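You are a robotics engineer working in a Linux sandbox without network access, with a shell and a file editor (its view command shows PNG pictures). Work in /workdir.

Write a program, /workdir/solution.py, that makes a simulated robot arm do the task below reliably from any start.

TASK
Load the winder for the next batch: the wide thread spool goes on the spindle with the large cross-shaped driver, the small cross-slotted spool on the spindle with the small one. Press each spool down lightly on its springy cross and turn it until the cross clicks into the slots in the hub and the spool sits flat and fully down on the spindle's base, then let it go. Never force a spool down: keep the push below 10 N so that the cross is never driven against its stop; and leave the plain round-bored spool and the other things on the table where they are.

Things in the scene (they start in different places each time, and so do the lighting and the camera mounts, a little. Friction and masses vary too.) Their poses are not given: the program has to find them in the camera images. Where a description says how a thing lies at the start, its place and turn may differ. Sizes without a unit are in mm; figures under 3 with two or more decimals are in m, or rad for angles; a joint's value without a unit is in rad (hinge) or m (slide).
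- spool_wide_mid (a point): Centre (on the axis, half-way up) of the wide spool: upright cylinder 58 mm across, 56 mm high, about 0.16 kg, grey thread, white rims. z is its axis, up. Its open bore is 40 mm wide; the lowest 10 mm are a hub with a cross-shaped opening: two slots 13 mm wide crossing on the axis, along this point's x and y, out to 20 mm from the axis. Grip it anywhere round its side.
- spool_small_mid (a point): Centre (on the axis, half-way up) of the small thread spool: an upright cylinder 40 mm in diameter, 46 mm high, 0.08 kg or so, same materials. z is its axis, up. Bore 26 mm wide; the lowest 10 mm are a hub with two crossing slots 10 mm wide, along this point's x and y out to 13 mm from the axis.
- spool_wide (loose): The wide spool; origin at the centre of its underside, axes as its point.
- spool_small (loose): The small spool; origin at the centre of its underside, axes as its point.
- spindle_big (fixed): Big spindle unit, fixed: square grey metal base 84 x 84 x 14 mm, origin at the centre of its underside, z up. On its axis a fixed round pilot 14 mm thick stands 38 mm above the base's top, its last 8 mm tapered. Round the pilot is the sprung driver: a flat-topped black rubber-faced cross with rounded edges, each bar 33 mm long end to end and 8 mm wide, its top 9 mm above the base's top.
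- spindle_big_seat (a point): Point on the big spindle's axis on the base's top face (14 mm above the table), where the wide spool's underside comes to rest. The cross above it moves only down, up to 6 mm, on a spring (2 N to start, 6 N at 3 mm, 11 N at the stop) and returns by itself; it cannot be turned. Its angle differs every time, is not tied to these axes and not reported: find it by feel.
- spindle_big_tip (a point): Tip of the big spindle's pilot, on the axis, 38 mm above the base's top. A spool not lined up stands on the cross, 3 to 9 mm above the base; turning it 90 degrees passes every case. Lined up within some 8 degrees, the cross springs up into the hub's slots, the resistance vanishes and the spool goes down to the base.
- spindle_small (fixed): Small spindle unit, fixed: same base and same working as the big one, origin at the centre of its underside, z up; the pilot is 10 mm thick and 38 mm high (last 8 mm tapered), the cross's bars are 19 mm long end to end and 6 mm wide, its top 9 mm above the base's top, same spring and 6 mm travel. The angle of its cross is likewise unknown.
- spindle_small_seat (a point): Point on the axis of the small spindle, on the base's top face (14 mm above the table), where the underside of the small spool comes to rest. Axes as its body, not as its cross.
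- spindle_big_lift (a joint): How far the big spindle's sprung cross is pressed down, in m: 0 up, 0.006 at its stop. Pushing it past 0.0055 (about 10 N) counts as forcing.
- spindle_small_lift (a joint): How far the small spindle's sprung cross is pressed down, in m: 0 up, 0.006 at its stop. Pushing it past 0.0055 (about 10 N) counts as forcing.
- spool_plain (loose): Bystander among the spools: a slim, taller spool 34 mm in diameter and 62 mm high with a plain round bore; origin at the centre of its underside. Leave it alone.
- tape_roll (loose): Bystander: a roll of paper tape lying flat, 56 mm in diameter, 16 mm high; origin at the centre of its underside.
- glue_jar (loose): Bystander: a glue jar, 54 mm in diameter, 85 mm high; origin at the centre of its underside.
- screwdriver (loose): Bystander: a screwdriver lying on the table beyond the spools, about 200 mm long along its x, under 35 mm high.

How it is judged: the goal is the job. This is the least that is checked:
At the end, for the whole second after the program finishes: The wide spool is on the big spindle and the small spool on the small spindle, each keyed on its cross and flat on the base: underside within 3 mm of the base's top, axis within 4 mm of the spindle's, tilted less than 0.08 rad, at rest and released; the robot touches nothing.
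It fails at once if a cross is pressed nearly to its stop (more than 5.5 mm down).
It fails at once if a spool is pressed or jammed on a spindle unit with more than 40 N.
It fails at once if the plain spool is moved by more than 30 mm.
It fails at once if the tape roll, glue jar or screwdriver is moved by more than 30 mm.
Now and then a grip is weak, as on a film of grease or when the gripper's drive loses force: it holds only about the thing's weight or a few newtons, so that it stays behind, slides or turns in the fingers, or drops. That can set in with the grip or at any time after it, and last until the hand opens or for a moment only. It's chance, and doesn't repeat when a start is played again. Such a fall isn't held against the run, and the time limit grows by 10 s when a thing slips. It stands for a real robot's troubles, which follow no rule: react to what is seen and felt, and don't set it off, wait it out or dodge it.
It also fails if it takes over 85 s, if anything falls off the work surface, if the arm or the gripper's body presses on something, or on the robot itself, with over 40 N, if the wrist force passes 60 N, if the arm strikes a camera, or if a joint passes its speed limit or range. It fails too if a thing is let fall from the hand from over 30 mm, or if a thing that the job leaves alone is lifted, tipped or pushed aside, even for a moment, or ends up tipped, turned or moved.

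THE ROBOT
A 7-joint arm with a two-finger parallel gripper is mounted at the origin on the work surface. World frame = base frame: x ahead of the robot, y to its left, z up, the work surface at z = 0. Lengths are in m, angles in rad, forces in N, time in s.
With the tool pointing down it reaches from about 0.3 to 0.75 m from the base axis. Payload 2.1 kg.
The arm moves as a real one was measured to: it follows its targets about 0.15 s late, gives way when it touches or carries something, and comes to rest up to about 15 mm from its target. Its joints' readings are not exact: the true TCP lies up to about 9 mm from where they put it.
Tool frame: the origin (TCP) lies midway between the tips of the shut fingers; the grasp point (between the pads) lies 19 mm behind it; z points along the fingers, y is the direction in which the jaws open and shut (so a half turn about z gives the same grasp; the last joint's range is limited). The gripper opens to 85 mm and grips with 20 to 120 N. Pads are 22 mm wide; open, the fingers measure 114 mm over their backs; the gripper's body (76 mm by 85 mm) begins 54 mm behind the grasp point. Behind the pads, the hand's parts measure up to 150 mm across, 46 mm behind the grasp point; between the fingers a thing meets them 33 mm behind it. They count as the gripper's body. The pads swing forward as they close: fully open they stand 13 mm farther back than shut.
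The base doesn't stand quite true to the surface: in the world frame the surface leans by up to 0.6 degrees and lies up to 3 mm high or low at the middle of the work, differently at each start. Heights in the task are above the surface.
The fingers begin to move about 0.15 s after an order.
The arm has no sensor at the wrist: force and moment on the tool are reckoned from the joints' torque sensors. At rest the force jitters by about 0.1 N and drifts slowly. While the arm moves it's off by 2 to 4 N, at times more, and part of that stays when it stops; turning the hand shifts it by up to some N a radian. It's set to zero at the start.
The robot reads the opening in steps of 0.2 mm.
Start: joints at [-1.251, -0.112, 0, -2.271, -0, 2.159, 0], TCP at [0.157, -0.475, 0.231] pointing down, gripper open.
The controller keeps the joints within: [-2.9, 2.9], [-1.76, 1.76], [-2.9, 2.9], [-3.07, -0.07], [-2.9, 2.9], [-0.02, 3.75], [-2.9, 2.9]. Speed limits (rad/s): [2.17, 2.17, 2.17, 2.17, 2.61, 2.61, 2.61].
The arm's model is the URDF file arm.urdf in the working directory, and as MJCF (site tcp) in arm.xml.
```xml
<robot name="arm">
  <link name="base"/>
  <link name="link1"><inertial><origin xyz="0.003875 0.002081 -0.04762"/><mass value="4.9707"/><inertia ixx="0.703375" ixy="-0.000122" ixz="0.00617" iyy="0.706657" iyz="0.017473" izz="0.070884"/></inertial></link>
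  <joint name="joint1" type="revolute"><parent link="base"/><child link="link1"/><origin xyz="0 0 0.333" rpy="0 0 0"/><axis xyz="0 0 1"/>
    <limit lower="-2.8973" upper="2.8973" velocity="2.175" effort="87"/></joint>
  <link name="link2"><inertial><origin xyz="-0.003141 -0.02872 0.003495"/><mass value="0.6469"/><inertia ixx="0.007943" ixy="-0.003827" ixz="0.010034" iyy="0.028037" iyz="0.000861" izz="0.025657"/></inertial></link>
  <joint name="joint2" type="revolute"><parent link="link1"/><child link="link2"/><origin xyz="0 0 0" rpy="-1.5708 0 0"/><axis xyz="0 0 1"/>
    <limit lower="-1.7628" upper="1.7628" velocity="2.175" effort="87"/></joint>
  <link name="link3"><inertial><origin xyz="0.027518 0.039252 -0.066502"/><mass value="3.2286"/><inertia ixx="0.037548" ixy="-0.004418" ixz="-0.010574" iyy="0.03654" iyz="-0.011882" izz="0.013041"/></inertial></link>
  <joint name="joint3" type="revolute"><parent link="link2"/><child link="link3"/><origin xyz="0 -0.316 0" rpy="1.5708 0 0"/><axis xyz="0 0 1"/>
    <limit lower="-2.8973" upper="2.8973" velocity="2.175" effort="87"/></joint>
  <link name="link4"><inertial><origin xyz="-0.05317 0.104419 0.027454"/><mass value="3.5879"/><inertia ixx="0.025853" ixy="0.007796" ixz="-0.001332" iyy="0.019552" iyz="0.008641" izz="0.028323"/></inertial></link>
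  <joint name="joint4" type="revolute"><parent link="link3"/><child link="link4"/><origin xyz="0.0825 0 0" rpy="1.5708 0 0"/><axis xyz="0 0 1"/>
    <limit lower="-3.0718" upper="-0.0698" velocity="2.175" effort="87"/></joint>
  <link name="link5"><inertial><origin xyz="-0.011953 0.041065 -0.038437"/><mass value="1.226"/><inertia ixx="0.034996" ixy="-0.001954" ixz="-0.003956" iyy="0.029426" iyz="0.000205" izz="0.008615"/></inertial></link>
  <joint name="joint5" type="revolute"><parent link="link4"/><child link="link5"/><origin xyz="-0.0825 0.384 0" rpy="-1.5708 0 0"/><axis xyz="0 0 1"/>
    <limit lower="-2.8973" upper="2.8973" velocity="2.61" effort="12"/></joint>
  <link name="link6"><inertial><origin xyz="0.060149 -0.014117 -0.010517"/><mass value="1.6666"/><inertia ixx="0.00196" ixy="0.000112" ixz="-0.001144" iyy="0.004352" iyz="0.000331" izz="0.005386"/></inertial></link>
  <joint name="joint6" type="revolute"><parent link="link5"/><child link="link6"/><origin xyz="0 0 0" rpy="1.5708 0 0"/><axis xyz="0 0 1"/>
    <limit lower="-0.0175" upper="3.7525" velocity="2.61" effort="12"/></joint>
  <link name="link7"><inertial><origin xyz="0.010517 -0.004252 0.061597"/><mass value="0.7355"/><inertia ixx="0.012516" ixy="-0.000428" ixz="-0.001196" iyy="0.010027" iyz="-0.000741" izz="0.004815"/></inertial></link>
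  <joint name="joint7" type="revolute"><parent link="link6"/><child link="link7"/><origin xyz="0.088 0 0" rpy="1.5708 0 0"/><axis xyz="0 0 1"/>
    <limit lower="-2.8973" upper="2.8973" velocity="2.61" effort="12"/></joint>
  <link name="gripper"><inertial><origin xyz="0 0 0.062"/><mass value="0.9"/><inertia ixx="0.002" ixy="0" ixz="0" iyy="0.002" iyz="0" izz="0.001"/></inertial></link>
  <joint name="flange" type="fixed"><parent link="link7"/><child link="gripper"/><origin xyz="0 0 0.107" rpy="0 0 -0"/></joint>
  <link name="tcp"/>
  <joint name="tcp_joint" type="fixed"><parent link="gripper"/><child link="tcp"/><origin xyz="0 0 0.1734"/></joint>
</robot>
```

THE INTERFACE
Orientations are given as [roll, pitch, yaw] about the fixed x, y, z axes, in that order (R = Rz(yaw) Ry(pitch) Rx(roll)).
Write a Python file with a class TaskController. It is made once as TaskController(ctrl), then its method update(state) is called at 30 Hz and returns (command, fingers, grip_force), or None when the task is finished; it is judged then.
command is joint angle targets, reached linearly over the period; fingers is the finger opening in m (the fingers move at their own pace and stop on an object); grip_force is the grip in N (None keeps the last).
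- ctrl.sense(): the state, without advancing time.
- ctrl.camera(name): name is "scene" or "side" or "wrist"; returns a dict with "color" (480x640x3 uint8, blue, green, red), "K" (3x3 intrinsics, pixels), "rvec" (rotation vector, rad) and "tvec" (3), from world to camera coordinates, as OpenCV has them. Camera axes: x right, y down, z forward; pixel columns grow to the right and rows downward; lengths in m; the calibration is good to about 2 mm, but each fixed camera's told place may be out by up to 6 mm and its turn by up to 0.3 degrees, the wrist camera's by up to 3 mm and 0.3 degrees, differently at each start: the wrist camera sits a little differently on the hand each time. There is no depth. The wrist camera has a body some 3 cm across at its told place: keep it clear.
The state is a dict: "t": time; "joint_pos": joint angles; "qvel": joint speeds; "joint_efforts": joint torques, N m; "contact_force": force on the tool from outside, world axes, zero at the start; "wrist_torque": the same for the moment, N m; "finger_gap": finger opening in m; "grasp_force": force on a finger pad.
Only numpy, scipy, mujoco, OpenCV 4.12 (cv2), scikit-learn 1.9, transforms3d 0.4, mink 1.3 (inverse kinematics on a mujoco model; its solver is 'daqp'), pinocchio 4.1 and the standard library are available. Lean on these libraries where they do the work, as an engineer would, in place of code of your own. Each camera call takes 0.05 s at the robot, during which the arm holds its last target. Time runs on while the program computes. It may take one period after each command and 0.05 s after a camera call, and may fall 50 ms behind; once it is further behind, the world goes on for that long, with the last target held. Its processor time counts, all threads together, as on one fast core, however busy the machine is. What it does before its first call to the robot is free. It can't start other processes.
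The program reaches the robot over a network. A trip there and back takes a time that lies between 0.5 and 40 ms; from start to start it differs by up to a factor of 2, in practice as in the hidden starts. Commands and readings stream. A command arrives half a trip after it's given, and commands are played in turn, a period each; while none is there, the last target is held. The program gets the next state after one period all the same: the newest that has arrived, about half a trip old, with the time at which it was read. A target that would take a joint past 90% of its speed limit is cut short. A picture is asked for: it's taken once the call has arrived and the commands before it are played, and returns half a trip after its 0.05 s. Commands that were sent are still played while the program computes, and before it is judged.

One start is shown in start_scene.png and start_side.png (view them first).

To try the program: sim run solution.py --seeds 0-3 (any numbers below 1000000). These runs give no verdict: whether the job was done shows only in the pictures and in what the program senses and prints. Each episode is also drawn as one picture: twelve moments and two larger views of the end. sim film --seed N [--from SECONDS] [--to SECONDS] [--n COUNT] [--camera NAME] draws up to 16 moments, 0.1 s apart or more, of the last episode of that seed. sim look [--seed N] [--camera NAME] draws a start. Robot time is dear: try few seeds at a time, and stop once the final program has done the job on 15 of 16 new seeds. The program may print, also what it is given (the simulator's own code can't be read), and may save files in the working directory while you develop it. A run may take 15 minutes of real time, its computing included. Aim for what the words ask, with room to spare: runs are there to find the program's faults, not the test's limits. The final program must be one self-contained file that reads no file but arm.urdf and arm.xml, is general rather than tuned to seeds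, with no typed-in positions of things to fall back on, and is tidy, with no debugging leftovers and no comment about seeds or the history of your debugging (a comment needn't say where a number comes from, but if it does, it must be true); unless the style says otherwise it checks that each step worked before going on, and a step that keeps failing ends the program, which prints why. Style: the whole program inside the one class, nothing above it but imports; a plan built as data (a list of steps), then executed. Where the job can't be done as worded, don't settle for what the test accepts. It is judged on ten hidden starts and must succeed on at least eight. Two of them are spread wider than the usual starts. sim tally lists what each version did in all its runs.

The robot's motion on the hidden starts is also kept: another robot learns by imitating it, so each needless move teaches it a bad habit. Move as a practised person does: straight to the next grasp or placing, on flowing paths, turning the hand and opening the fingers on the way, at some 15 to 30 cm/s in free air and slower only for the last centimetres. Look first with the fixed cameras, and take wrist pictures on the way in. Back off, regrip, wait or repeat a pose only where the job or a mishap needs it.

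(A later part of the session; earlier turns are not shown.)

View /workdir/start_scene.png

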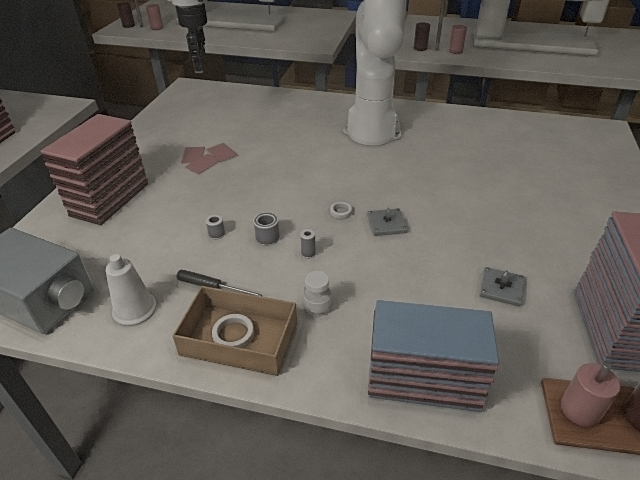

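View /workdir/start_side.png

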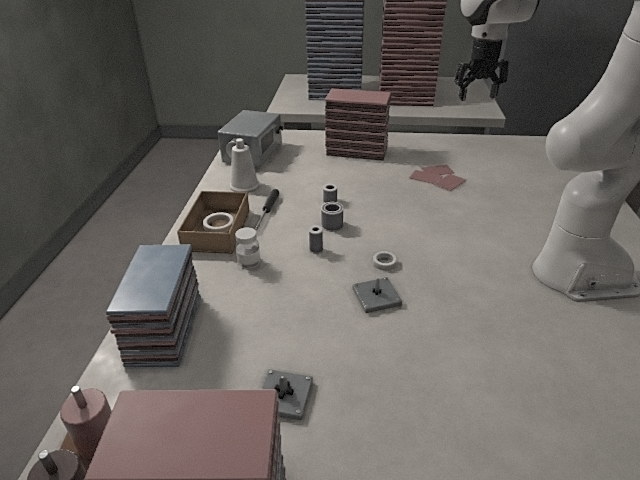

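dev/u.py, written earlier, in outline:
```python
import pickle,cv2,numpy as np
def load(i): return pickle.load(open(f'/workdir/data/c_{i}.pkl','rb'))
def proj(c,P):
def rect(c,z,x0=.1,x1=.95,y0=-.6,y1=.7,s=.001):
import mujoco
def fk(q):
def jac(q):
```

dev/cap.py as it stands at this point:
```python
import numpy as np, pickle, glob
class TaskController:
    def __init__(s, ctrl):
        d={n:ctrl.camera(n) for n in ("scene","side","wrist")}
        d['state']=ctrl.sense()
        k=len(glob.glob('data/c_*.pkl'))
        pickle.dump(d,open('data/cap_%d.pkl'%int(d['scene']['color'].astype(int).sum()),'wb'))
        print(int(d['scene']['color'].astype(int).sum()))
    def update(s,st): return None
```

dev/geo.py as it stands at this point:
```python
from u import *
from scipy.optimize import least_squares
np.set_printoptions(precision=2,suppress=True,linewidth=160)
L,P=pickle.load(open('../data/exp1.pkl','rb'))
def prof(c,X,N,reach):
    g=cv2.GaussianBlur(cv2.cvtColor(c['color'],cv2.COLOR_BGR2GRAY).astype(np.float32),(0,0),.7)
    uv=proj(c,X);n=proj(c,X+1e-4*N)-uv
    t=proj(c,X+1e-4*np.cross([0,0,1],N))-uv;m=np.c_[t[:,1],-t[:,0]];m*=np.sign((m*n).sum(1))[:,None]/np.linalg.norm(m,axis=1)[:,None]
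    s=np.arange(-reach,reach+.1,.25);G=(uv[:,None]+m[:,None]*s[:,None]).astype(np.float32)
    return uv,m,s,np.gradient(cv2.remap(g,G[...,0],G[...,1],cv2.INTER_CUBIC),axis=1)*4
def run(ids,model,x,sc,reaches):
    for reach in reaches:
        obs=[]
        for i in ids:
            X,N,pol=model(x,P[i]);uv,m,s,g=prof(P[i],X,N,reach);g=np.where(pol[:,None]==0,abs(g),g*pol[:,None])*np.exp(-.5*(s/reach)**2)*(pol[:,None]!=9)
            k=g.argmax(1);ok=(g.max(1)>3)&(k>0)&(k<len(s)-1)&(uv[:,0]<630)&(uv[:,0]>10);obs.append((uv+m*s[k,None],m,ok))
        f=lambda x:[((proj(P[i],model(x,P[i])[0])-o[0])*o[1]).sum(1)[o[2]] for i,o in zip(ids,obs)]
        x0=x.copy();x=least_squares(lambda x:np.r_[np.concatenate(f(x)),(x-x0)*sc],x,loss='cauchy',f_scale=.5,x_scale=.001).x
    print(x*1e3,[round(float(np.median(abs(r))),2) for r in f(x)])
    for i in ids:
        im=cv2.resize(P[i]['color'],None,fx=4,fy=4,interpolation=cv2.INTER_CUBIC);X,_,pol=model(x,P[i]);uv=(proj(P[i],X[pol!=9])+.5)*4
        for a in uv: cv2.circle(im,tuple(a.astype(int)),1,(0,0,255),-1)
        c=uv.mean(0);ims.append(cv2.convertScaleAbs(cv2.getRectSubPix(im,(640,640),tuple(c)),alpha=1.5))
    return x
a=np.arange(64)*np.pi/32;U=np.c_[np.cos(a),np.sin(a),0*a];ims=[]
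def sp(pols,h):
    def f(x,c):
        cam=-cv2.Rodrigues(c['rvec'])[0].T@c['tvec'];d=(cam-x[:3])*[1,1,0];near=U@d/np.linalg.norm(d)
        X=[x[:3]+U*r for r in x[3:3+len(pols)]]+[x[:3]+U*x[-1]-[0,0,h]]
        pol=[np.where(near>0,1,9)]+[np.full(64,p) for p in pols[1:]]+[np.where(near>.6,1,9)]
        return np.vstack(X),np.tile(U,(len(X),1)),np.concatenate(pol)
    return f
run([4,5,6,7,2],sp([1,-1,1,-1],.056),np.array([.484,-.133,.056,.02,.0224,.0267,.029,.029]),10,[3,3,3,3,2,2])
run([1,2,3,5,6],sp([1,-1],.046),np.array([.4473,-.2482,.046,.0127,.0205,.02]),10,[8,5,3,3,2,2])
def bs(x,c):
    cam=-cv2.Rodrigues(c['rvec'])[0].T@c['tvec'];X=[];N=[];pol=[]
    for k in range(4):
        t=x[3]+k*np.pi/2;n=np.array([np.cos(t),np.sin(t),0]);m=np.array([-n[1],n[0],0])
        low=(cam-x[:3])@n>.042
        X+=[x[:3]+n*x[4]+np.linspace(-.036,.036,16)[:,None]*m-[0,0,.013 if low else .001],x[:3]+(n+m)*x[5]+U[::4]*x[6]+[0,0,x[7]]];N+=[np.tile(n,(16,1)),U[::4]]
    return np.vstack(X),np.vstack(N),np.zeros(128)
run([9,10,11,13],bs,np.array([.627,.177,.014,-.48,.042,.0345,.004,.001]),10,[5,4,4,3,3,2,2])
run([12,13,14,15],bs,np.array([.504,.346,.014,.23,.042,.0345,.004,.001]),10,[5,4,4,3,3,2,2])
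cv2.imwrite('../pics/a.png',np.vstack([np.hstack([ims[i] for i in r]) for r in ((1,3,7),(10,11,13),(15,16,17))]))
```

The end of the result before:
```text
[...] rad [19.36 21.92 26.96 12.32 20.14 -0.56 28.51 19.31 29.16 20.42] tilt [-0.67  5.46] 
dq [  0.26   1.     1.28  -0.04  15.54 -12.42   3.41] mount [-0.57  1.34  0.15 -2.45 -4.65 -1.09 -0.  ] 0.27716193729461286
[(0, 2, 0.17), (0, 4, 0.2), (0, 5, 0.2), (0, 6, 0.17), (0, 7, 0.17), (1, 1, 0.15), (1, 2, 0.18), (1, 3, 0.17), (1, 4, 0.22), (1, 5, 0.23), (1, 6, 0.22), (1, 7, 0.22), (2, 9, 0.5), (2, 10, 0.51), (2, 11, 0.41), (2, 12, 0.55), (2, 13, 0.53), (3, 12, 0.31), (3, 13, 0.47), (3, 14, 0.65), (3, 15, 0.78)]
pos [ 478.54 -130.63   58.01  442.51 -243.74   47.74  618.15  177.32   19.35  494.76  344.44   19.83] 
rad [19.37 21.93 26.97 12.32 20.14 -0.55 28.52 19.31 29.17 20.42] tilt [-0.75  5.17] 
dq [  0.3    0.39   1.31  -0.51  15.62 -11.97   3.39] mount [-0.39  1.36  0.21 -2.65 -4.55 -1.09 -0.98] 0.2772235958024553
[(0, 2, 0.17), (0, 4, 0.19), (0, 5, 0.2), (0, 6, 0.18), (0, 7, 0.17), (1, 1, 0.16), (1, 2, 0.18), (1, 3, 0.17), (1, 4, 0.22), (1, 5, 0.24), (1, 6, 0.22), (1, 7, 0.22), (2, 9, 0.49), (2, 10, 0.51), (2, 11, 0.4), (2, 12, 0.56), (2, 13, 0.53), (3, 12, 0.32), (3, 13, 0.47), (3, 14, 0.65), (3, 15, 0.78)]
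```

```bash
cd /workdir; cat > solution.py <<'E'
from collections import deque
from types import SimpleNamespace

import cv2
import mink
import mujoco
import numpy as np
from scipy.optimize import least_squares
from scipy.spatial.transform import Rotation


class TaskController:
    """Loads two thread spools on their spindles, keying each on its cross by feel.

    The fixed cameras find everything roughly; the wrist camera refines what the hand
    is about to meet. The job is a list of steps, each a generator that yields once per
    period. Steps move the reference: the place of a working point (the underside of the
    spool in hand, or about to be), the hand's yaw, and that point's place in the tool frame.
    """

    class StepFailed(Exception):
        """A step's check did not pass."""

    DT = 1 / 30
    XY, Z, YAW, OFFSET = slice(0, 2), 2, 3, slice(4, 7)
    MAX_FAILURES = 4

    # Edges of a spool: (radius, height, brightening outwards?, from, to), where from and
    # to bound the cosine of the angle between the outward normal and the way to the camera.
    SPOOLS = {
        "wide": dict(radius=0.029, height=0.056, grip_depth=0.036, opening=0.085, spindle="big",
                     rings=[(0.0194, 0.056, 1, 0.2, 1), (0.0220, 0.056, -1, -1, 1),
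                            (0.0270, 0.056, 1, -1, 1), (0.0292, 0.054, -1, 0.5, 1),
                            (0.0285, 0.002, 1, 0.6, 1)]),
        "small": dict(radius=0.020, height=0.046, grip_depth=0.030, opening=0.064, spindle="small",
                      rings=[(0.01235, 0.046, 1, 0.0, 1), (0.02015, 0.046, -1, -1, 0.0),
                             (0.0204, 0.044, -1, 0.45, 1), (0.0193, 0.002, 1, 0.6, 1)]),
    }
    # Round tops as the fixed cameras see them: radius, height, (edge radius, weight) pairs.
    ROUND = {
        "wide": (0.029, 0.056, [(0.0195, 1.0)]),
        "small": (0.020, 0.046, [(0.012, 0.65), (0.020, -0.35)]),
        "plain": (0.017, 0.062, [(0.008, 0.65), (0.017, -0.35)]),
        "tape": (0.028, 0.016, [(0.019, 0.5), (0.028, -0.5)]),
        "jar": (0.027, 0.085, [(0.024, -1.0)]),
    }
    BASE_HALF, BASE_TOP, PILOT, CROSS = 0.042, 0.014, 0.038, 0.009
    CELL, MAP_CORNER, MAP_SHAPE = 0.002, np.array([0.2, -0.56]), (310, 570)

    # The arm's joint and Cartesian impedance and its joint friction, fitted to a logged run.
    JOINT_K = np.array([47, 35, 36, 28, 35, 25, 7.2])
    JOINT_D = np.array([6.4, 6.7, 4.0, 3.8, 3.0, 3.3, 0.9])
    TOOL_K = np.repeat([610, 11.6], 3)
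    TOOL_D = np.repeat([35, 1.7], 3)
    FRICTION = np.array([0.84, 1.3, 0.78, 0.55, 0.8, 0.88, 0.28])
    LAG = 0.105

    SPEED, RAMP, YAW_SPEED = 0.28, 0.5, 1.2
    GRIP, PRESS, PRESS_LIMIT, TURN_SPEED = 40.0, 4.5, 7.5, 0.6

    def __init__(self, ctrl):
        cv2.setNumThreads(1)
        self.model = mujoco.MjModel.from_xml_path("arm.xml")
        self.model.opt.gravity[:] = 0
        self.data = mujoco.MjData(self.model)
        self.config = mink.Configuration(self.model)
        self.reach_task = mink.FrameTask("tcp", "site", 1.0, 1.0)
        self.elbow_task = mink.PostureTask(self.model, cost=[0, 0, 0.05, 0, 0, 0, 0])
        self.elbow_task.set_target(np.zeros(7))
        self.limits = [mink.ConfigurationLimit(self.model)]

        self.ctrl = ctrl
        self.read(ctrl.sense())
        self.config.update(self.state["joint_pos"])
        self.ref = np.r_[self.tcp, np.arctan2(self.axes[1, 0], self.axes[0, 0]), 0, 0, 0]
        self.queue = np.zeros((300, 7))
        self.history = deque([(self.state["t"], self.config.q.copy())], maxlen=12)
        self.joint_speed, self.slide, self.trim = np.zeros((3, 7))
        self.opening, self.load, self.pressing = 0.085, 0.0, False
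        self.things, self.spindles = {}, {}
        self.mount = None
        self.job = self.run()

    def update(self, state):
        self.read(state)
        try:
            next(self.job)
        except StopIteration:
            return None
        return self.servo(), self.opening, self.GRIP

    # ------------------------------------------------------------------ the plan

    def make_plan(self):
        """Four steps per spool, the spools in the order that makes the shorter route."""
        def route(order):
            stops = [self.tcp]
            for spool in order:
                stops += [spool.pos, self.spindles[spool.spindle].pos]
            return np.linalg.norm(np.diff(stops, axis=0), axis=1).sum()

        spools = [self.things[name] for name in self.SPOOLS]
        return [(step, spool) for spool in min(spools, spools[::-1], key=route)
                for step in (self.pick, self.carry, self.key, self.release)]

    def run(self):
        """Executes the plan; after a failed step, that spool's steps start over."""
        try:
            self.calibrate_mount()
            self.survey()
            plan, index = self.make_plan(), 0
            while index < len(plan):
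                step, spool = plan[index]
                try:
                    yield from step(spool)
                    index += 1
                except self.StepFailed as failure:
                    print(f"{step.__name__} {spool.name} spool: {failure}")
                    spool.failures += 1
                    yield from self.recover(spool)
                    if spool.failures >= self.MAX_FAILURES:
                        raise self.StepFailed(f"the {spool.name} spool keeps failing: {failure}")
                    index = plan.index((self.pick, spool))
            print("Both spools are keyed and seated.")
        except self.StepFailed as failure:
            print(f"Stopped: {failure}")
        yield from self.finish_moves()

    # ------------------------------------------------------------------ the steps

    def pick(self, spool):
        """Goes to the spool, corrects by wrist pictures on the way down, and grips it."""
        offset = np.array([0, 0, spool.height - spool.grip_depth])
        yaw = self.grasp_yaw(spool)
        self.opening = spool.opening
        if np.linalg.norm(self.point()[:2] - spool.pos[:2]) > 0.012:
            self.travel(spool.pos, self.clear_height(spool) + 0.025 - offset[2], yaw, offset)
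            yield from self.until(lambda: self.remaining() < 0.04)
            if not self.sight_spool(spool, 0.035):
                yield from self.finish_moves()
                self.check(self.sight_spool(spool, 0.05), "it is not under the wrist camera")
            self.steer(self.XY, spool.pos[:2], ramp=0.4)
            self.steer(self.Z, spool.pos[2], speed=0.12, ramp=0.45)
            yield from self.until(lambda: self.ref[2] - spool.pos[2] < spool.grip_depth + 0.018)
        else:
            self.steer(self.YAW, yaw, speed=self.YAW_SPEED, ramp=0.3)
            self.steer(self.OFFSET, offset, ramp=0.3)
            yield from self.finish_moves()
        self.check(self.sight_spool(spool, 0.006), "lost sight of it")
        self.steer(self.XY, spool.pos[:2], ramp=0.3)
        self.steer(self.Z, spool.pos[2], speed=0.1, ramp=0.3)
        yield from self.finish_moves()
        arrived = yield from self.until(lambda: np.linalg.norm(self.point() - spool.pos) < 0.005, 1.5)
        self.check(arrived, "the hand did not get round it")

        self.opening = 0.0
        gripped = yield from self.until(lambda: self.state["grasp_force"] > 0.6 * self.GRIP, 1.2)
        self.check(gripped and self.holds(spool), "no firm grip")
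        spool.held, spool.offset = True, self.axes.T @ (spool.pos - self.tcp)

    def carry(self, spool):
        """Brings the spool over its spindle's pilot, watching that it stays in the hand."""
        spindle = self.spindles[spool.spindle]
        if self.is_on(spool, spindle):
            self.align(spool, spindle)
            return
        floor = spool.pos[2]
        self.load = spool.weight
        self.travel(spindle.pos, self.clear_height(spool, spindle.pos), self.turn_start(spindle), spool.offset)
        yield from self.until(lambda: self.point()[2] > floor + 0.012, 1.5, spool)
        self.check_hold(spool, self.shoot("wrist"))

        for distance in (0.07, 0.012):
            yield from self.until(lambda: self.remaining() < distance, held=spool)
            yield from self.align(spool, spindle)
        hover = self.PILOT + 0.006
        self.steer(self.Z, spindle.pos[2] + hover, speed=0.08, ramp=0.4)
        yield from self.until(lambda: self.ref[2] < spindle.pos[2] + hover + 0.008, held=spool)
        self.check((yield from self.align(spool, spindle)), "the spindle is not in sight")
        centred = yield from self.until(
            lambda: np.linalg.norm(self.point()[:2] - spindle.pos[:2]) < 0.002, 2.0, spool)
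        self.check(centred, "could not centre it over the pilot")

    def key(self, spool):
        """Threads the spool on the pilot, presses it on the cross and turns it until it drops."""
        spindle = self.spindles[spool.spindle]

        def height():
            return self.point()[2] - spindle.pos[2]

        forces = deque([self.state["contact_force"][2]], maxlen=8)
        free = forces[0]
        self.queue[:, self.Z] = 0
        speed, looked = 0.02, False
        while height() > self.CROSS + 0.004:
            forces.append(self.state["contact_force"][2])
            self.check(self.holds(spool), "it left the fingers")
            self.check(np.mean(list(forces)[-2:]) < free + 6, "it caught on the pilot")
            if not looked and height() < self.PILOT - 0.012:
                looked = True
                yield from self.align(spool, spindle)
            wanted = np.interp(self.ref[2] - spindle.pos[2], [0.018, 0.030], [0.012, 0.04])
            speed += np.clip(wanted - speed, -0.006, 0.006)
            self.ref[2] -= speed * self.DT
            yield

        free, self.pressing = np.median(forces), True
        first_yaw, deadline = self.ref[3], self.state["t"] + 9
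        force, rate, level, twist = 0.0, 0.0, None, None
        while True:
            self.check(self.holds(spool), "it left the fingers")
            self.check(self.state["t"] < deadline, "it does not go down")
            self.check(self.ref[3] - first_yaw < 2.0, "no click in more than a quarter turn")
            force += 0.4 * (self.state["contact_force"][2] - free - force)
            torque = self.state["wrist_torque"][2]
            if height() < 0.0028 and force > 3:
                break
            self.check(height() > -0.006, "it slides in the fingers")
            if level is None and force > self.PRESS - 1.2:
                level, twist = force, torque
            elif level is not None:
                level += 0.15 * (force - level)
                if force < level - 1.8 or force < 1.5:
                    level = None
            rate = 0.0 if level is None else min(rate + 0.1, self.TURN_SPEED)
            self.ref[3] += rate * self.DT
            self.ref[2] -= self.DT * (np.clip(0.0035 * (self.PRESS - force), 0, 0.014)
                                      - np.clip(0.006 * (force - self.PRESS_LIMIT), 0, 0.03))
            self.dbg = (force, height(), rate)
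            yield
        self.check_hold(spool, self.shoot("wrist"))

    def release(self, spool):
        """Lets go and, as the hand rises, checks that the spool sits down on the base."""
        spindle = self.spindles[spool.spindle]
        yield from self.let_go(spool)
        start = self.ref[2]
        self.steer(self.Z, start + spool.grip_depth + 0.035, speed=0.18, ramp=0.35)
        yield from self.until(lambda: self.ref[2] > start + 0.012)
        view = self.shoot("wrist")
        seen = self.sight_spool(spool, 0.012, view) and self.sight_spindle(spindle, spool, view)
        self.check(seen, "it is not seen on the spindle")
        miss = spool.pos - spindle.pos
        self.dbg2 = miss
        self.check(np.linalg.norm(miss[:2]) < 0.004 and miss[2] < self.CROSS / 2, "it is not seated")

    def recover(self, spool):
        """Frees the hand and finds where the spool now is."""
        self.queue[:] = 0
        yield from self.let_go(spool)

    # ------------------------------------------------------------------ parts of steps

    def check(self, passed, reason):
        if not passed:
            raise self.StepFailed(reason)

    def until(self, condition, timeout=8.0, held=None):
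        """Waits for the condition and returns whether it came about."""
        deadline = self.state["t"] + timeout
        while not condition():
            if self.state["t"] > deadline:
                return False
            self.check(held is None or self.holds(held), "it left the fingers")
            yield
        return True

    def finish_moves(self):
        yield from self.until(lambda: not self.queue.any())

    def holds(self, spool):
        return abs(self.state["finger_gap"] - 2 * spool.radius) < 0.005

    def is_on(self, spool, spindle):
        miss = spool.pos - spindle.pos
        return np.linalg.norm(miss[:2]) < 0.008 and miss[2] < self.PILOT - 0.008

    def let_go(self, spool):
        self.opening = spool.opening
        if spool.held:
            spool.pos = self.tcp + self.axes @ spool.offset
        if self.pressing:
            self.ref[2] = self.point()[2]
        spool.held, self.pressing, self.load = False, False, 0.0
        opened = yield from self.until(lambda: self.state["finger_gap"] > 2 * spool.radius + 0.008, 1.5)
        self.check(opened, "the fingers do not open")

    def check_hold(self, spool, view):
        """Measures the spool's place in the hand and checks that it has not slid."""
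        expected = view.tcp + view.axes @ spool.offset
        spool.pos = expected
        self.check(self.sight_spool(spool, 0.004, view), "it is not seen in the hand")
        spool.offset = view.axes.T @ (spool.pos - view.tcp)
        self.check(np.linalg.norm(spool.pos - expected) < 0.005, "it slid in the fingers")

    def align(self, spool, spindle):
        """Aims the spool at the spindle from one picture of both; tells if the spindle was seen."""
        view = self.shoot("wrist")
        self.check_hold(spool, view)
        yield
        seen = self.sight_spindle(spindle, spool, view)
        self.steer(self.OFFSET, spool.offset, ramp=0.3)
        self.steer(self.XY, spindle.pos[:2], ramp=0.3 if self.remaining() < 0.02 else 0.45)
        return seen

    # ------------------------------------------------------------------ choosing poses

    def obstacles(self, but):
        """(place, radius, top) of everything standing on the table except one thing."""
        things = [(t.pos[:2], t.radius, t.height + self.BASE_TOP * any(self.is_on(t, s) for s in self.spindles.values()))
                  for t in self.things.values() if t is not but]
        pilots = [(s.pos[:2], 0.01, self.BASE_TOP + self.PILOT) for s in self.spindles.values()]
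        return things + pilots

    def clear_height(self, spool, goal=None):
        """A height that clears the pilots and all that stands near the way to the goal."""
        start, end = self.point()[:2], (spool.pos if goal is None else goal)[:2]
        way = np.linspace(start, end, 40)
        tops = [top for place, radius, top in self.obstacles(spool)
                if np.linalg.norm(way - place, axis=1).min() < radius + 0.085]
        return max(tops + [self.BASE_TOP + self.PILOT, spool.height if goal is None else 0]) + 0.027

    def clearance(self, spool, place, yaws):
        """Room between the open fingers and the nearest obstacle, for each yaw."""
        room = np.full(len(yaws), 0.025)
        for other, radius, top in self.obstacles(spool):
            dx, dy = other - place[:2]
            behind_tips = top - (place[2] + spool.height - spool.grip_depth)
            if np.hypot(dx, dy) < 0.02 or behind_tips < -0.012:
                continue
            back = spool.opening / 2 + np.interp(behind_tips, [0.01, 0.065], [0.015, 0.04])
            along = np.abs(dx * np.cos(yaws) + dy * np.sin(yaws)) - 0.018
            across = np.abs(dy * np.cos(yaws) - dx * np.sin(yaws)) - back
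            gap = np.hypot(along.clip(0), across.clip(0)) + np.maximum(along, across).clip(None, 0)
            room = np.minimum(room, gap - radius)
        return room

    def turn_start(self, spindle):
        """The yaw from which a quarter turn keeps the wrist camera on the robot's side."""
        return np.arctan2(spindle.pos[1], spindle.pos[0]) - np.pi / 4

    def grasp_yaw(self, spool):
        """The yaw with room for the fingers that adds the least turning."""
        spindle = self.spindles[spool.spindle]
        if self.is_on(spool, spindle):
            return self.turn_start(spindle)
        bearing = np.arctan2(spool.pos[1], spool.pos[0])
        yaws = bearing + np.linspace(-1.6, 1.6, 65)
        turning = np.abs(yaws - self.goal()[3]) + 1.2 * np.abs(yaws - self.turn_start(spindle))
        return yaws[np.argmax(self.clearance(spool, spool.pos, yaws) - 0.002 * turning)]

    # ------------------------------------------------------------------ motion

    def read(self, state):
        self.state = state
        self.data.qpos[:] = state["joint_pos"]
        mujoco.mj_kinematics(self.model, self.data)
        self.tcp = self.data.site_xpos[0].copy()
        self.axes = self.data.site_xmat[0].reshape(3, 3).copy()

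    def point(self):
        """Where the working point is now."""
        return self.tcp + self.axes @ self.ref[self.OFFSET]

    def goal(self):
        return self.ref + self.queue.sum(axis=0)

    def remaining(self):
        return np.linalg.norm(self.queue[:, self.XY].sum(axis=0))

    def steer(self, part, target, speed=SPEED, ramp=RAMP, delay=0.0, cruise=None):
        """Lays a smooth move over those under way, so that this part ends at the target."""
        change = np.zeros(7)
        change[part] = target - self.goal()[part]
        cruise = np.linalg.norm(change) / speed if cruise is None else cruise
        shares = np.convolve(np.ones(int(cruise / self.DT) + 1), np.hanning(round(ramp / self.DT) + 2)[1:-1])
        first = round(delay / self.DT)
        self.queue[first:first + len(shares)] += np.outer(shares / shares.sum(), change)

    def travel(self, place, height, yaw, offset):
        """One flowing move to above a place; from low down it rises before it goes sideways."""
        goal = self.goal()
        cruise = max(np.linalg.norm(place[:2] - goal[:2]) / self.SPEED, abs(yaw - goal[3]) / self.YAW_SPEED)
        climb = height - self.ref[2]
        delay = np.clip(climb / 0.2 - 0.08, 0, 0.4)
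        if climb > 0:
            self.steer(self.Z, height, speed=0.2, ramp=0.4)
        else:
            self.steer(self.Z, height, cruise=cruise)
        for part, target in ((self.XY, place[:2]), (self.YAW, yaw), (self.OFFSET, offset)):
            self.steer(part, target, delay=delay, cruise=cruise)

    def solve_ik(self):
        turn = mink.SO3.from_rpy_radians(np.pi, 0, self.ref[3])
        tcp = self.ref[:3] - turn.apply(self.ref[self.OFFSET])
        self.reach_task.set_target(mink.SE3.from_rotation_and_translation(turn, tcp))
        for _ in range(2):
            step = mink.solve_ik(self.config, [self.reach_task, self.elbow_task], 1.0, "daqp", 1e-6,
                                 limits=self.limits)
            self.config.integrate_inplace(step, 1.0)
        return self.config.q.copy()

    def servo(self):
        """Advances the reference and returns the joint targets that make the soft arm follow it.

        The targets lead the reference by the spring stretch that inertia, damping, friction and
        the load call for. Feedback trims the rest, except vertically while pressing.
        """
        self.ref += self.queue[0]
        self.queue = np.vstack([self.queue[1:], np.zeros(7)])
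        q = self.solve_ik()
        speed = (q - self.history[-1][1]) / self.DT
        self.data.qpos[:], self.data.qvel[:] = q, speed
        self.data.qacc[:] = 0 if self.pressing else np.clip((speed - self.joint_speed) / self.DT, -5, 5)
        self.joint_speed = speed
        mujoco.mj_inverse(self.model, self.data)
        jac = np.zeros((6, 7))
        mujoco.mj_jacSite(self.model, self.data, jac[:3], jac[3:], 0)
        stiffness = np.diag(self.JOINT_K) + jac.T * self.TOOL_K @ jac
        damping = np.diag(self.JOINT_D) + jac.T * self.TOOL_D @ jac

        times, past = map(np.array, zip(*self.history))
        due = np.array([np.interp(self.state["t"] - self.LAG, times, joint) for joint in past.T])
        self.history.append((self.state["t"], q))
        error = due - self.state["joint_pos"]
        if self.pressing:
            free = [0, 1, 3, 4, 5, 6]
            error[free] -= np.linalg.solve(jac[:, free], np.eye(6)[2]) * (jac[2] @ error)
        calm = 1 / (1 + (np.linalg.norm(jac[:3] @ self.state["qvel"]) / 0.06) ** 2)
        if abs(speed[6]) > 0.1:
            error[6] = 0
        self.slide = np.clip(self.slide + self.DT * (speed / 0.002 + 700 * calm * error), -1, 1)
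        self.trim = np.clip(self.trim + self.DT * 2.0 * calm * (stiffness @ error.clip(-0.01, 0.01)),
                            -1.5 * self.FRICTION, 1.5 * self.FRICTION)
        torque = (self.data.qfrc_inverse + damping @ speed + 0.9 * self.FRICTION * self.slide
                  + self.trim + jac[2] * self.load)
        return q + np.linalg.solve(stiffness, torque)

    # ------------------------------------------------------------------ pictures

    def shoot(self, name):
        """A picture with its camera's pose, as brightness and, for the wrist, as blueness."""
        shot = self.ctrl.camera(name)
        turn = cv2.Rodrigues(np.asarray(shot["rvec"], float))[0]
        view = SimpleNamespace(K=shot["K"], R=turn, eye=-turn.T @ np.ravel(shot["tvec"]))
        color = shot["color"].astype(np.float32)
        view.grey = cv2.cvtColor(color, cv2.COLOR_BGR2GRAY)
        if name == "wrist":
            view.grey = cv2.GaussianBlur(view.grey, (0, 0), 0.7)
            blue, red = (cv2.GaussianBlur(color[..., i], (0, 0), 0.8) + 5 for i in (0, 2))
            view.blue = 300 * np.log(blue / red)
            if self.mount is not None:
                view.axes = (self.mount.turn @ turn).T
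                view.tcp = view.eye - view.axes @ self.mount.told
                view.eye = view.tcp + view.axes @ self.mount.true
                view.gap = self.state["finger_gap"]
        return view

    @staticmethod
    def project(view, points):
        rays = (points - view.eye) @ (view.K @ view.R).T
        return rays[..., :2] / rays[..., 2:]

    @staticmethod
    def sample(image, pixels):
        return cv2.remap(image, pixels.astype(np.float32), None, cv2.INTER_LINEAR, borderMode=cv2.BORDER_REPLICATE)

    @staticmethod
    def circle(count):
        angles = np.arange(count) * 2 * np.pi / count
        return np.c_[np.cos(angles), np.sin(angles), np.zeros(count)]

    # ------------------------------------------------------------------ fixed cameras

    def plan_view(self, view, height):
        """The log picture laid out on a map of the level at this height."""
        corner = view.R @ (np.r_[self.MAP_CORNER, height] - view.eye)
        warp = view.K @ np.c_[view.R[:, 1] * self.CELL, view.R[:, 0] * self.CELL, corner]
        return cv2.warpPerspective(np.log(view.grey + 8), warp, self.MAP_SHAPE[::-1],
                                   flags=cv2.INTER_LINEAR | cv2.WARP_INVERSE_MAP,
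                                   borderMode=cv2.BORDER_REPLICATE)

    def slopes(self, view, height, faint):
        """Edge directions on a plan view, shrunk where the edge is fainter than given."""
        plan = self.plan_view(view, height)
        gx, gy = cv2.Sobel(plan, -1, 0, 1) / 8, cv2.Sobel(plan, -1, 1, 0) / 8
        size = np.sqrt(gx * gx + gy * gy + faint ** 2)
        return gx / size, gy / size

    def darkness(self, view, height, size):
        """How much darker than their surroundings spots of this size are, from 0 to 1."""
        plan = self.plan_view(view, height)
        cells = round(size / self.CELL) | 1
        return np.clip((cv2.blur(plan, (41, 41)) - cv2.blur(plan, (cells, cells))) / 0.4, 0, 1)

    def round_score(self, view, name):
        radius, height, edges = self.ROUND[name]
        gx, gy = self.slopes(view, height, 0.02 if name in ("jar", "tape") else 0.08)
        x, y = np.mgrid[-17:18, -17:18] * self.CELL
        distance = np.hypot(x, y) + 1e-9
        rings = [np.exp(-0.5 * ((distance - r) / 0.0012) ** 2) for r, _ in edges]
        kernel = sum(weight * ring / ring.sum() for ring, (_, weight) in zip(rings, edges)) / distance
        score = cv2.filter2D(gx, -1, kernel * x) + cv2.filter2D(gy, -1, kernel * y)
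        if name in ("jar", "tape"):
            return score
        return score * (0.4 + 0.6 * self.darkness(view, height / 2, 1.2 * radius))

    def base_scores(self, view, yaws):
        gx, gy = self.slopes(view, self.BASE_TOP, 0.04)
        x, y = np.mgrid[-32:33, -32:33] * self.CELL
        scores = []
        for yaw in yaws:
            c, s = float(np.cos(yaw)), float(np.sin(yaw))
            u, v = np.abs(x * c + y * s), np.abs(y * c - x * s)
            outline = np.exp(-0.5 * ((np.maximum(u, v) - self.BASE_HALF) / 0.0015) ** 2)
            alignment = (gx * c + gy * s) ** 2 - (gy * c - gx * s) ** 2
            scores.append(cv2.filter2D(alignment, -1, outline * np.sign(u - v) / outline.sum()))
        return np.array(scores) * (0.5 + 0.5 * self.darkness(view, self.BASE_TOP + self.CROSS, 0.014))

    def best_place(self, maps, taken):
        """The best place within reach by both cameras' maps, outside the taken discs.

        Returns the place, its score, and each camera's own best cell near it.
        """
        disc = cv2.getStructuringElement(cv2.MORPH_ELLIPSE, (13, 13))
        total = np.mean([cv2.dilate(m, disc) for m in maps], axis=0)
        x, y = np.ogrid[:self.MAP_SHAPE[0], :self.MAP_SHAPE[1]]
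        x, y = x * self.CELL + self.MAP_CORNER[0], y * self.CELL + self.MAP_CORNER[1]
        for place, radius in taken:
            total[(x - place[0]) ** 2 + (y - place[1]) ** 2 < radius ** 2] = 0
        total[x * x + y * y > 0.8 ** 2] = 0
        corner = np.maximum(np.array(np.unravel_index(total.argmax(), total.shape)) - 6, 0)
        windows = [m[corner[0]:corner[0] + 13, corner[1]:corner[1] + 13] for m in maps]
        cells = [corner + np.unravel_index(w.argmax(), w.shape) for w in windows]
        weights = [max(w.max(), 0.01) ** 3 for w in windows]
        return self.MAP_CORNER + self.CELL * np.average(cells, axis=0, weights=weights), total.max(), cells

    def cross_darkness(self, view, place):
        """How dark three arms of a cross are where only the big cross reaches."""
        def rings(radii):
            points = np.r_[place, self.BASE_TOP + self.CROSS] + np.multiply.outer(radii, self.circle(48))
            return np.log(self.sample(view.grey, self.project(view, points)) + 8)

        arms = np.sort(rings([0.012, 0.013, 0.014, 0.015]).mean(axis=0).reshape(4, 12), axis=0)
        return np.median(rings([0.024, 0.028])) - arms[1:3].mean(axis=0).min()

    def survey(self):
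        """Finds the spindles, the spools and the bystanders with the two fixed cameras."""
        views = [self.shoot("scene"), self.shoot("side")]
        yaws = np.arange(12) * np.pi / 24
        stacks = [self.base_scores(view, yaws) for view in views]
        taken, bases = [], []
        for _ in range(2):
            place, score, cells = self.best_place([s.max(axis=0) for s in stacks], taken)
            self.check(score > 0.25, "two spindles are not to be seen")
            fits = [s[:, i, j] for s, (i, j) in zip(stacks, cells)]
            size = sum(fit.max() ** 3 * self.cross_darkness(view, self.MAP_CORNER + self.CELL * cell)
                       for view, cell, fit in zip(views, cells, fits)) / sum(fit.max() ** 3 for fit in fits)
            bases.append(SimpleNamespace(pos=np.r_[place, self.BASE_TOP], yaw=yaws[np.argmax(sum(fits))],
                                         size=size, sighted=False, score=score))
            taken.append((place, 0.06))
        self.spindles = dict(zip(("small", "big"), sorted(bases, key=lambda base: base.size)))

        for name, (radius, height, _) in self.ROUND.items():
            place, score, _ = self.best_place([self.round_score(view, name) for view in views], taken)
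            if score < 0.3:
                self.check(name not in self.SPOOLS, f"the {name} spool is not to be seen")
                continue
            taken.append((place, radius + 0.018))
            thing = SimpleNamespace(name=name, pos=np.r_[place, 0], radius=radius, height=height, score=score)
            vars(thing).update(self.SPOOLS.get(name, {}), held=False, failures=0, weight=1.6 if name == "wide" else 0.8)
            self.things[name] = thing

    # ------------------------------------------------------------------ wrist camera

    def open_pixels(self, view, spool=None):
        """1 where the picture shows the table, 0 where the hand or the given spool is in the way."""
        def box(x, ys, zs):
            return view.tcp + np.array([(a, y, z) for a in (-x, x) for y in ys for z in zs]) @ view.axes.T

        half = view.gap / 2
        tip = 0.002 - 0.013 * (view.gap / 0.085) ** 2.5
        solids = [box(0.04, (-0.045, 0.045), (-0.1, -0.072))]
        for side in (-1, 1):
            solids += [box(0.012, (side * half, side * (half + 0.01)), (tip - 0.04, tip)),
                       box(0.009, (side * half, side * (half + 0.02)), (tip - 0.04, tip - 0.01)),
                       box(0.021, (side * (half - 0.002), side * (half + 0.035)), (tip - 0.07, tip - 0.035))]
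        if spool is not None:
            rim = spool.pos + (spool.radius + 0.0025) * self.circle(24)
            solids.append(np.vstack([rim, rim + [0, 0, spool.height]]))
        mask = np.zeros(view.grey.shape, np.float32)
        mask[6:-6, 6:-6] = 1
        for solid in solids:
            cv2.fillConvexPoly(mask, cv2.convexHull(self.project(view, solid).round().astype(np.int32)), 0)
        return mask

    def edge_normals(self, view, points, tangents, outwards):
        """Pixels of edge points, and the unit image directions in which the picture brightens."""
        pixels = self.project(view, points)
        along = self.project(view, points + 1e-4 * tangents) - pixels
        normals = np.c_[along[:, 1], -along[:, 0]] / np.linalg.norm(along, axis=1, keepdims=True)
        out = self.project(view, points + 1e-4 * outwards) - pixels
        return pixels, normals * np.sign(np.sum(normals * out, axis=1, keepdims=True))

    def lock_on(self, view, image, mask, edges, pos, shifts, step):
        """The shift of pos at which the most edge points lie on edges, and its score."""
        points, tangents, outwards = edges
        _, normals = self.edge_normals(view, pos + points, tangents, outwards)
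        pixels = self.project(view, pos + points + shifts[:, None])
        rise = self.sample(image, pixels + step * normals) - self.sample(image, pixels - step * normals)
        scores = (np.tanh(rise / 20) * self.sample(mask, pixels)).mean(axis=1)
        return pos + shifts[scores.argmax()], scores.max()

    def fit_edges(self, view, image, mask, edges, pos, spread, reaches):
        """Fits the pose of an edge model to the picture, held to pos by the given spreads.

        Returns the position, the small turn, and the share of visible points that found an edge.
        """
        points, tangents, outwards = edges

        def place(x):
            return pos + x[:3] * spread[:3] + points @ cv2.Rodrigues(x[3:] * spread[3:])[0].T

        x = np.zeros(6)
        for reach in reaches:
            pixels, normals = self.edge_normals(view, place(x), tangents, outwards)
            steps = np.arange(-reach, reach + 0.1, 0.25)
            lines = pixels[:, None] + steps[:, None] * normals[:, None]
            rise = self.sample(image, lines + 0.75 * normals[:, None]) - self.sample(image, lines - 0.75 * normals[:, None])
            best = np.argmax(rise * np.exp(-0.25 * (steps / reach) ** 2), axis=1)
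            visible = self.sample(mask, pixels[None])[0] > 0.99
            used = visible & (rise.max(axis=1) > 4) & (best > 0) & (best < len(steps) - 1)
            if used.sum() < 12:
                return pos, np.zeros(3), 0.0
            found, soft = pixels + steps[best, None] * normals, reach / 3

            def misses(x):
                return np.sum((self.project(view, place(x)) - found) * normals, axis=1)[used]

            x = least_squares(lambda x: np.r_[soft * np.arctan(misses(x) / soft), x],
                              x, method="lm", xtol=1e-3, ftol=1e-3).x
        view.drawn = getattr(view, "drawn", []) + [(self.project(view, place(x)), visible, used)]
        return pos + x[:3] * spread[:3], x[3:] * spread[3:], np.sum(np.abs(misses(x)) < 1.2) / visible.sum()

    @staticmethod
    def grid(reach, pitch, levels=(0,)):
        side = np.arange(-reach, reach + pitch / 2, pitch)
        return np.array(np.meshgrid(side, side, levels)).reshape(3, -1).T

    def calibrate_mount(self):
        """Finds where the wrist camera really sits on the hand, from the open finger pads."""
        view = self.shoot("wrist")
        half, tip = self.state["finger_gap"] / 2, -0.0135
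        rows = []
        for side in (-1, 1):
            rows += [((x, side * half, tip), (1, 0, 0), (0, -side, 0)) for x in np.linspace(-0.007, 0.007, 12)]
            rows += [((0.0105, side * half, tip - z), (0, 0, 1), (1, 0, 0)) for z in np.linspace(0.004, 0.016, 8)]
            rows += [((-0.011, side * (half + y), tip), (0, 1, 0), (-1, 0, 0)) for y in np.linspace(0.001, 0.006, 6)]
        edges = np.array(rows, float).transpose(1, 0, 2) @ self.axes.T
        mask = np.ones_like(view.grey)
        shifts = self.grid(0.005, 0.001, (-0.003, -0.0015, 0, 0.0015, 0.003))
        pos, _ = self.lock_on(view, view.grey, mask, edges, self.tcp, shifts, 2)
        pos, _, share = self.fit_edges(view, view.grey, mask, edges, pos, np.repeat([0.003, 1e-5], 3), (4, 2))
        told = self.axes.T @ (view.eye - self.tcp)
        true = self.axes.T @ (view.eye - pos) if share > 0.5 else told
        self.mount = SimpleNamespace(turn=self.axes.T @ view.R.T, told=told, true=true, share=share)

    def spool_edges(self, view, spool):
        outwards = self.circle(48)
        toward = (view.eye - spool.pos) * [1, 1, 0]
        facing = outwards @ toward / np.linalg.norm(toward)
        rows = []
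        for radius, height, sign, low, high in spool.rings:
            out = outwards[(facing >= low) & (facing <= high)]
            rows.append([out * radius + [0, 0, height], np.cross([0, 0, 1], out), sign * out])
        return np.concatenate(rows, axis=1)

    def sight_spool(self, spool, reach, view=None):
        """Updates the spool's place from a wrist picture, if it is within reach of where expected."""
        view = view or self.shoot("wrist")
        mask = self.open_pixels(view)
        ray = (view.eye - spool.pos - [0, 0, spool.height]) / (view.eye[2] - spool.pos[2] - spool.height)
        shifts = self.grid(reach, max(0.001, reach / 20))
        edges = self.spool_edges(view, spool)
        pos, _ = self.lock_on(view, view.grey, mask, edges[:, ::2], spool.pos, shifts, 2)
        shifts = (self.grid(0.002, 0.001)[:, None] + np.linspace(-0.012, 0.012, 9)[:, None] * ray).reshape(-1, 3)
        pos, _ = self.lock_on(view, view.grey, mask, edges[:, ::2], pos, shifts, 1.5)
        spread = np.array([0.005, 0.005, 0.005, 0.02, 0.02, 1e-5])
        edges = self.spool_edges(view, SimpleNamespace(pos=pos, rings=spool.rings))
        pos, lean, share = self.fit_edges(view, view.grey, mask, edges, pos, spread, (5, 3, 2))
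        self.dbg3 = ("spool", pos, lean, share)
        if share > 0.5:
            spool.pos = pos
        return share > 0.5

    def base_edges(self, view, pos, yaw):
        """The base's outline: the foot of each side that faces the camera, else its top."""
        rows = []
        for out in Rotation.from_euler("z", yaw).apply(self.circle(4)):
            along = np.cross([0, 0, 1], out)
            drop = self.BASE_TOP - 0.001 if (view.eye - pos) @ out > self.BASE_HALF else 0.001
            rows += [(0.0415 * out + s * along - [0, 0, drop], along, -out) for s in np.linspace(-0.038, 0.038, 24)]
        return np.array(rows).transpose(1, 0, 2)

    def sight_spindle(self, spindle, spool, view):
        """Updates the spindle's place from its bluish base's outline in a wrist picture."""
        mask = self.open_pixels(view, spool)
        pos = spindle.pos
        edges = self.base_edges(view, pos, spindle.yaw)
        if spindle.sighted:
            spread, reaches = np.array([0.003, 0.003, 0.002, 0.005, 0.005, 0.02]), (6, 3, 2)
        else:
            pos, _ = self.lock_on(view, view.blue, mask, edges[:, ::2], pos, self.grid(0.036, 0.002), 4)
            edges = self.base_edges(view, pos, spindle.yaw)
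            spread, reaches = np.array([0.005, 0.005, 0.008, 0.005, 0.005, 0.1]), (10, 5, 3, 2)
        pos, turn, share = self.fit_edges(view, view.blue, mask, edges, pos, spread, reaches)
        self.dbg3 = ("base", pos, turn, share)
        if share > 0.6:
            spindle.pos, spindle.yaw, spindle.sighted = pos, spindle.yaw + turn[2], True
        return share > 0.6
E
cd dev; cat > offl.py <<'E'
import sys,os,time,glob;sys.path.insert(0,'/workdir');sys.path.insert(0,'/workdir/dev');os.chdir('/workdir')
from u import *
from solution import TaskController as T
np.set_printoptions(precision=3,suppress=True,linewidth=200)
class C:
    def __init__(s,d): s.d=d
    def sense(s): return s.d['state']
    def camera(s,n): return s.d[n]
if __name__=='__main__':
  ms=[];ims=[]
  ids=[int(a) for a in sys.argv[1:]] or sorted(int(f.split('_')[-1][:-4]) for f in glob.glob('data/c_*.pkl'))
  for i in ids:
    d=load(i);c=T(C(d));t=time.time();c.calibrate_mount();t1=time.time();c.survey();ms.append(c.mount.true-c.mount.told)
    print(i,'%.2f %.2f'%(t1-t,time.time()-t1),1e3*ms[-1],'%.2f'%c.mount.share,*['%s %.2f/%.2f'%(k,v.score,v.size) for k,v in c.spindles.items()],*['%s %.2f'%(k,v.score) for k,v in c.things.items()])
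    im=d['scene']['color'].copy()
    for k,v in list(c.things.items())+list(c.spindles.items()):
        u=proj(d['scene'],v.pos+[0,0,getattr(v,'height',0)]).astype(int);cv2.circle(im,tuple(u),2,(0,0,255),-1);cv2.putText(im,k,tuple(u+[-10,-10]),0,.4,(0,255,255))
    im=im[150:340,130:610];cv2.putText(im,str(i),(5,20),0,.6,(0,255,0));ims.append(im)
  print(1e3*np.mean(ms,0),1e3*np.std(ms,0))
  ims+=[ims[0]*0]*(-len(ims)%4);cv2.imwrite('pics/a.png',np.vstack([np.hstack(ims[i:i+4]) for i in range(0,len(ims),4)]))
E
python offl.py
```

View /workdir/pics/a.png

```text
0 0.01 0.45 [-2.486  1.43   0.832] 0.85 small 0.68/0.22 big 0.63/0.84 wide 0.36 small 0.67 plain 0.64 tape 0.93 jar 0.80
1 0.02 0.42 [-2.163 -1.537  0.387] 0.85 small 0.66/0.26 big 0.63/1.22 wide 0.44 small 0.65 plain 0.69 tape 0.79 jar 0.52
2 0.01 0.42 [-3.288  0.968 -0.272] 0.85 small 0.61/0.26 big 0.69/1.03 wide 0.34 small 0.59 plain 0.31 tape 0.72 jar 0.71
3 0.01 0.42 [-0.696  0.597  1.228] 0.85 small 0.61/0.25 big 0.63/1.07 wide 0.35 small 0.48 plain 0.60 tape 0.92 jar 0.88
4 0.01 0.41 [-0.284  0.53  -2.435] 0.85 small 0.52/0.22 big 0.53/0.74 wide 0.54 small 0.78 plain 0.64 tape 0.80 jar 0.84
5 0.01 0.40 [ 1.344  1.265 -1.188] 0.85 small 0.66/0.28 big 0.64/1.18 wide 0.38 small 0.62 plain 0.64 tape 0.82 jar 0.52
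6 0.01 0.42 [-1.097  1.384  2.094] 0.85 small 0.61/0.36 big 0.59/0.91 wide 0.47 small 0.61 plain 0.40 tape 0.87 jar 0.85
7 0.01 0.42 [-0.88  -0.323  0.814] 0.85 small 0.58/0.20 big 0.58/0.86 wide 0.36 small 0.57 plain 0.33 tape 0.86 jar 0.76
8 0.01 0.42 [-1.792 -0.475  0.735] 0.71 small 0.64/0.16 big 0.58/0.61 wide 0.40 small 0.73 plain 0.33 tape 0.71 jar 0.66
9 0.01 0.41 [-1.022  1.73   0.741] 0.85 small 0.66/0.24 big 0.70/1.06 wide 0.34 small 0.58 plain 0.65 tape 0.93 jar 0.67
10 0.01 0.41 [-2.754 -1.393 -1.508] 0.85 small 0.65/0.22 big 0.51/0.56 wide 0.35 small 0.64 plain 0.72 tape 0.87 jar 0.74
11 0.01 0.41 [-3.211  1.41  -0.792] 0.79 small 0.62/0.18 big 0.56/1.20 wide 0.46 small 0.72 plain 0.79 tape 0.73 jar 0.84
[-1.527  0.465  0.053] [1.297 1.086 1.251]
```

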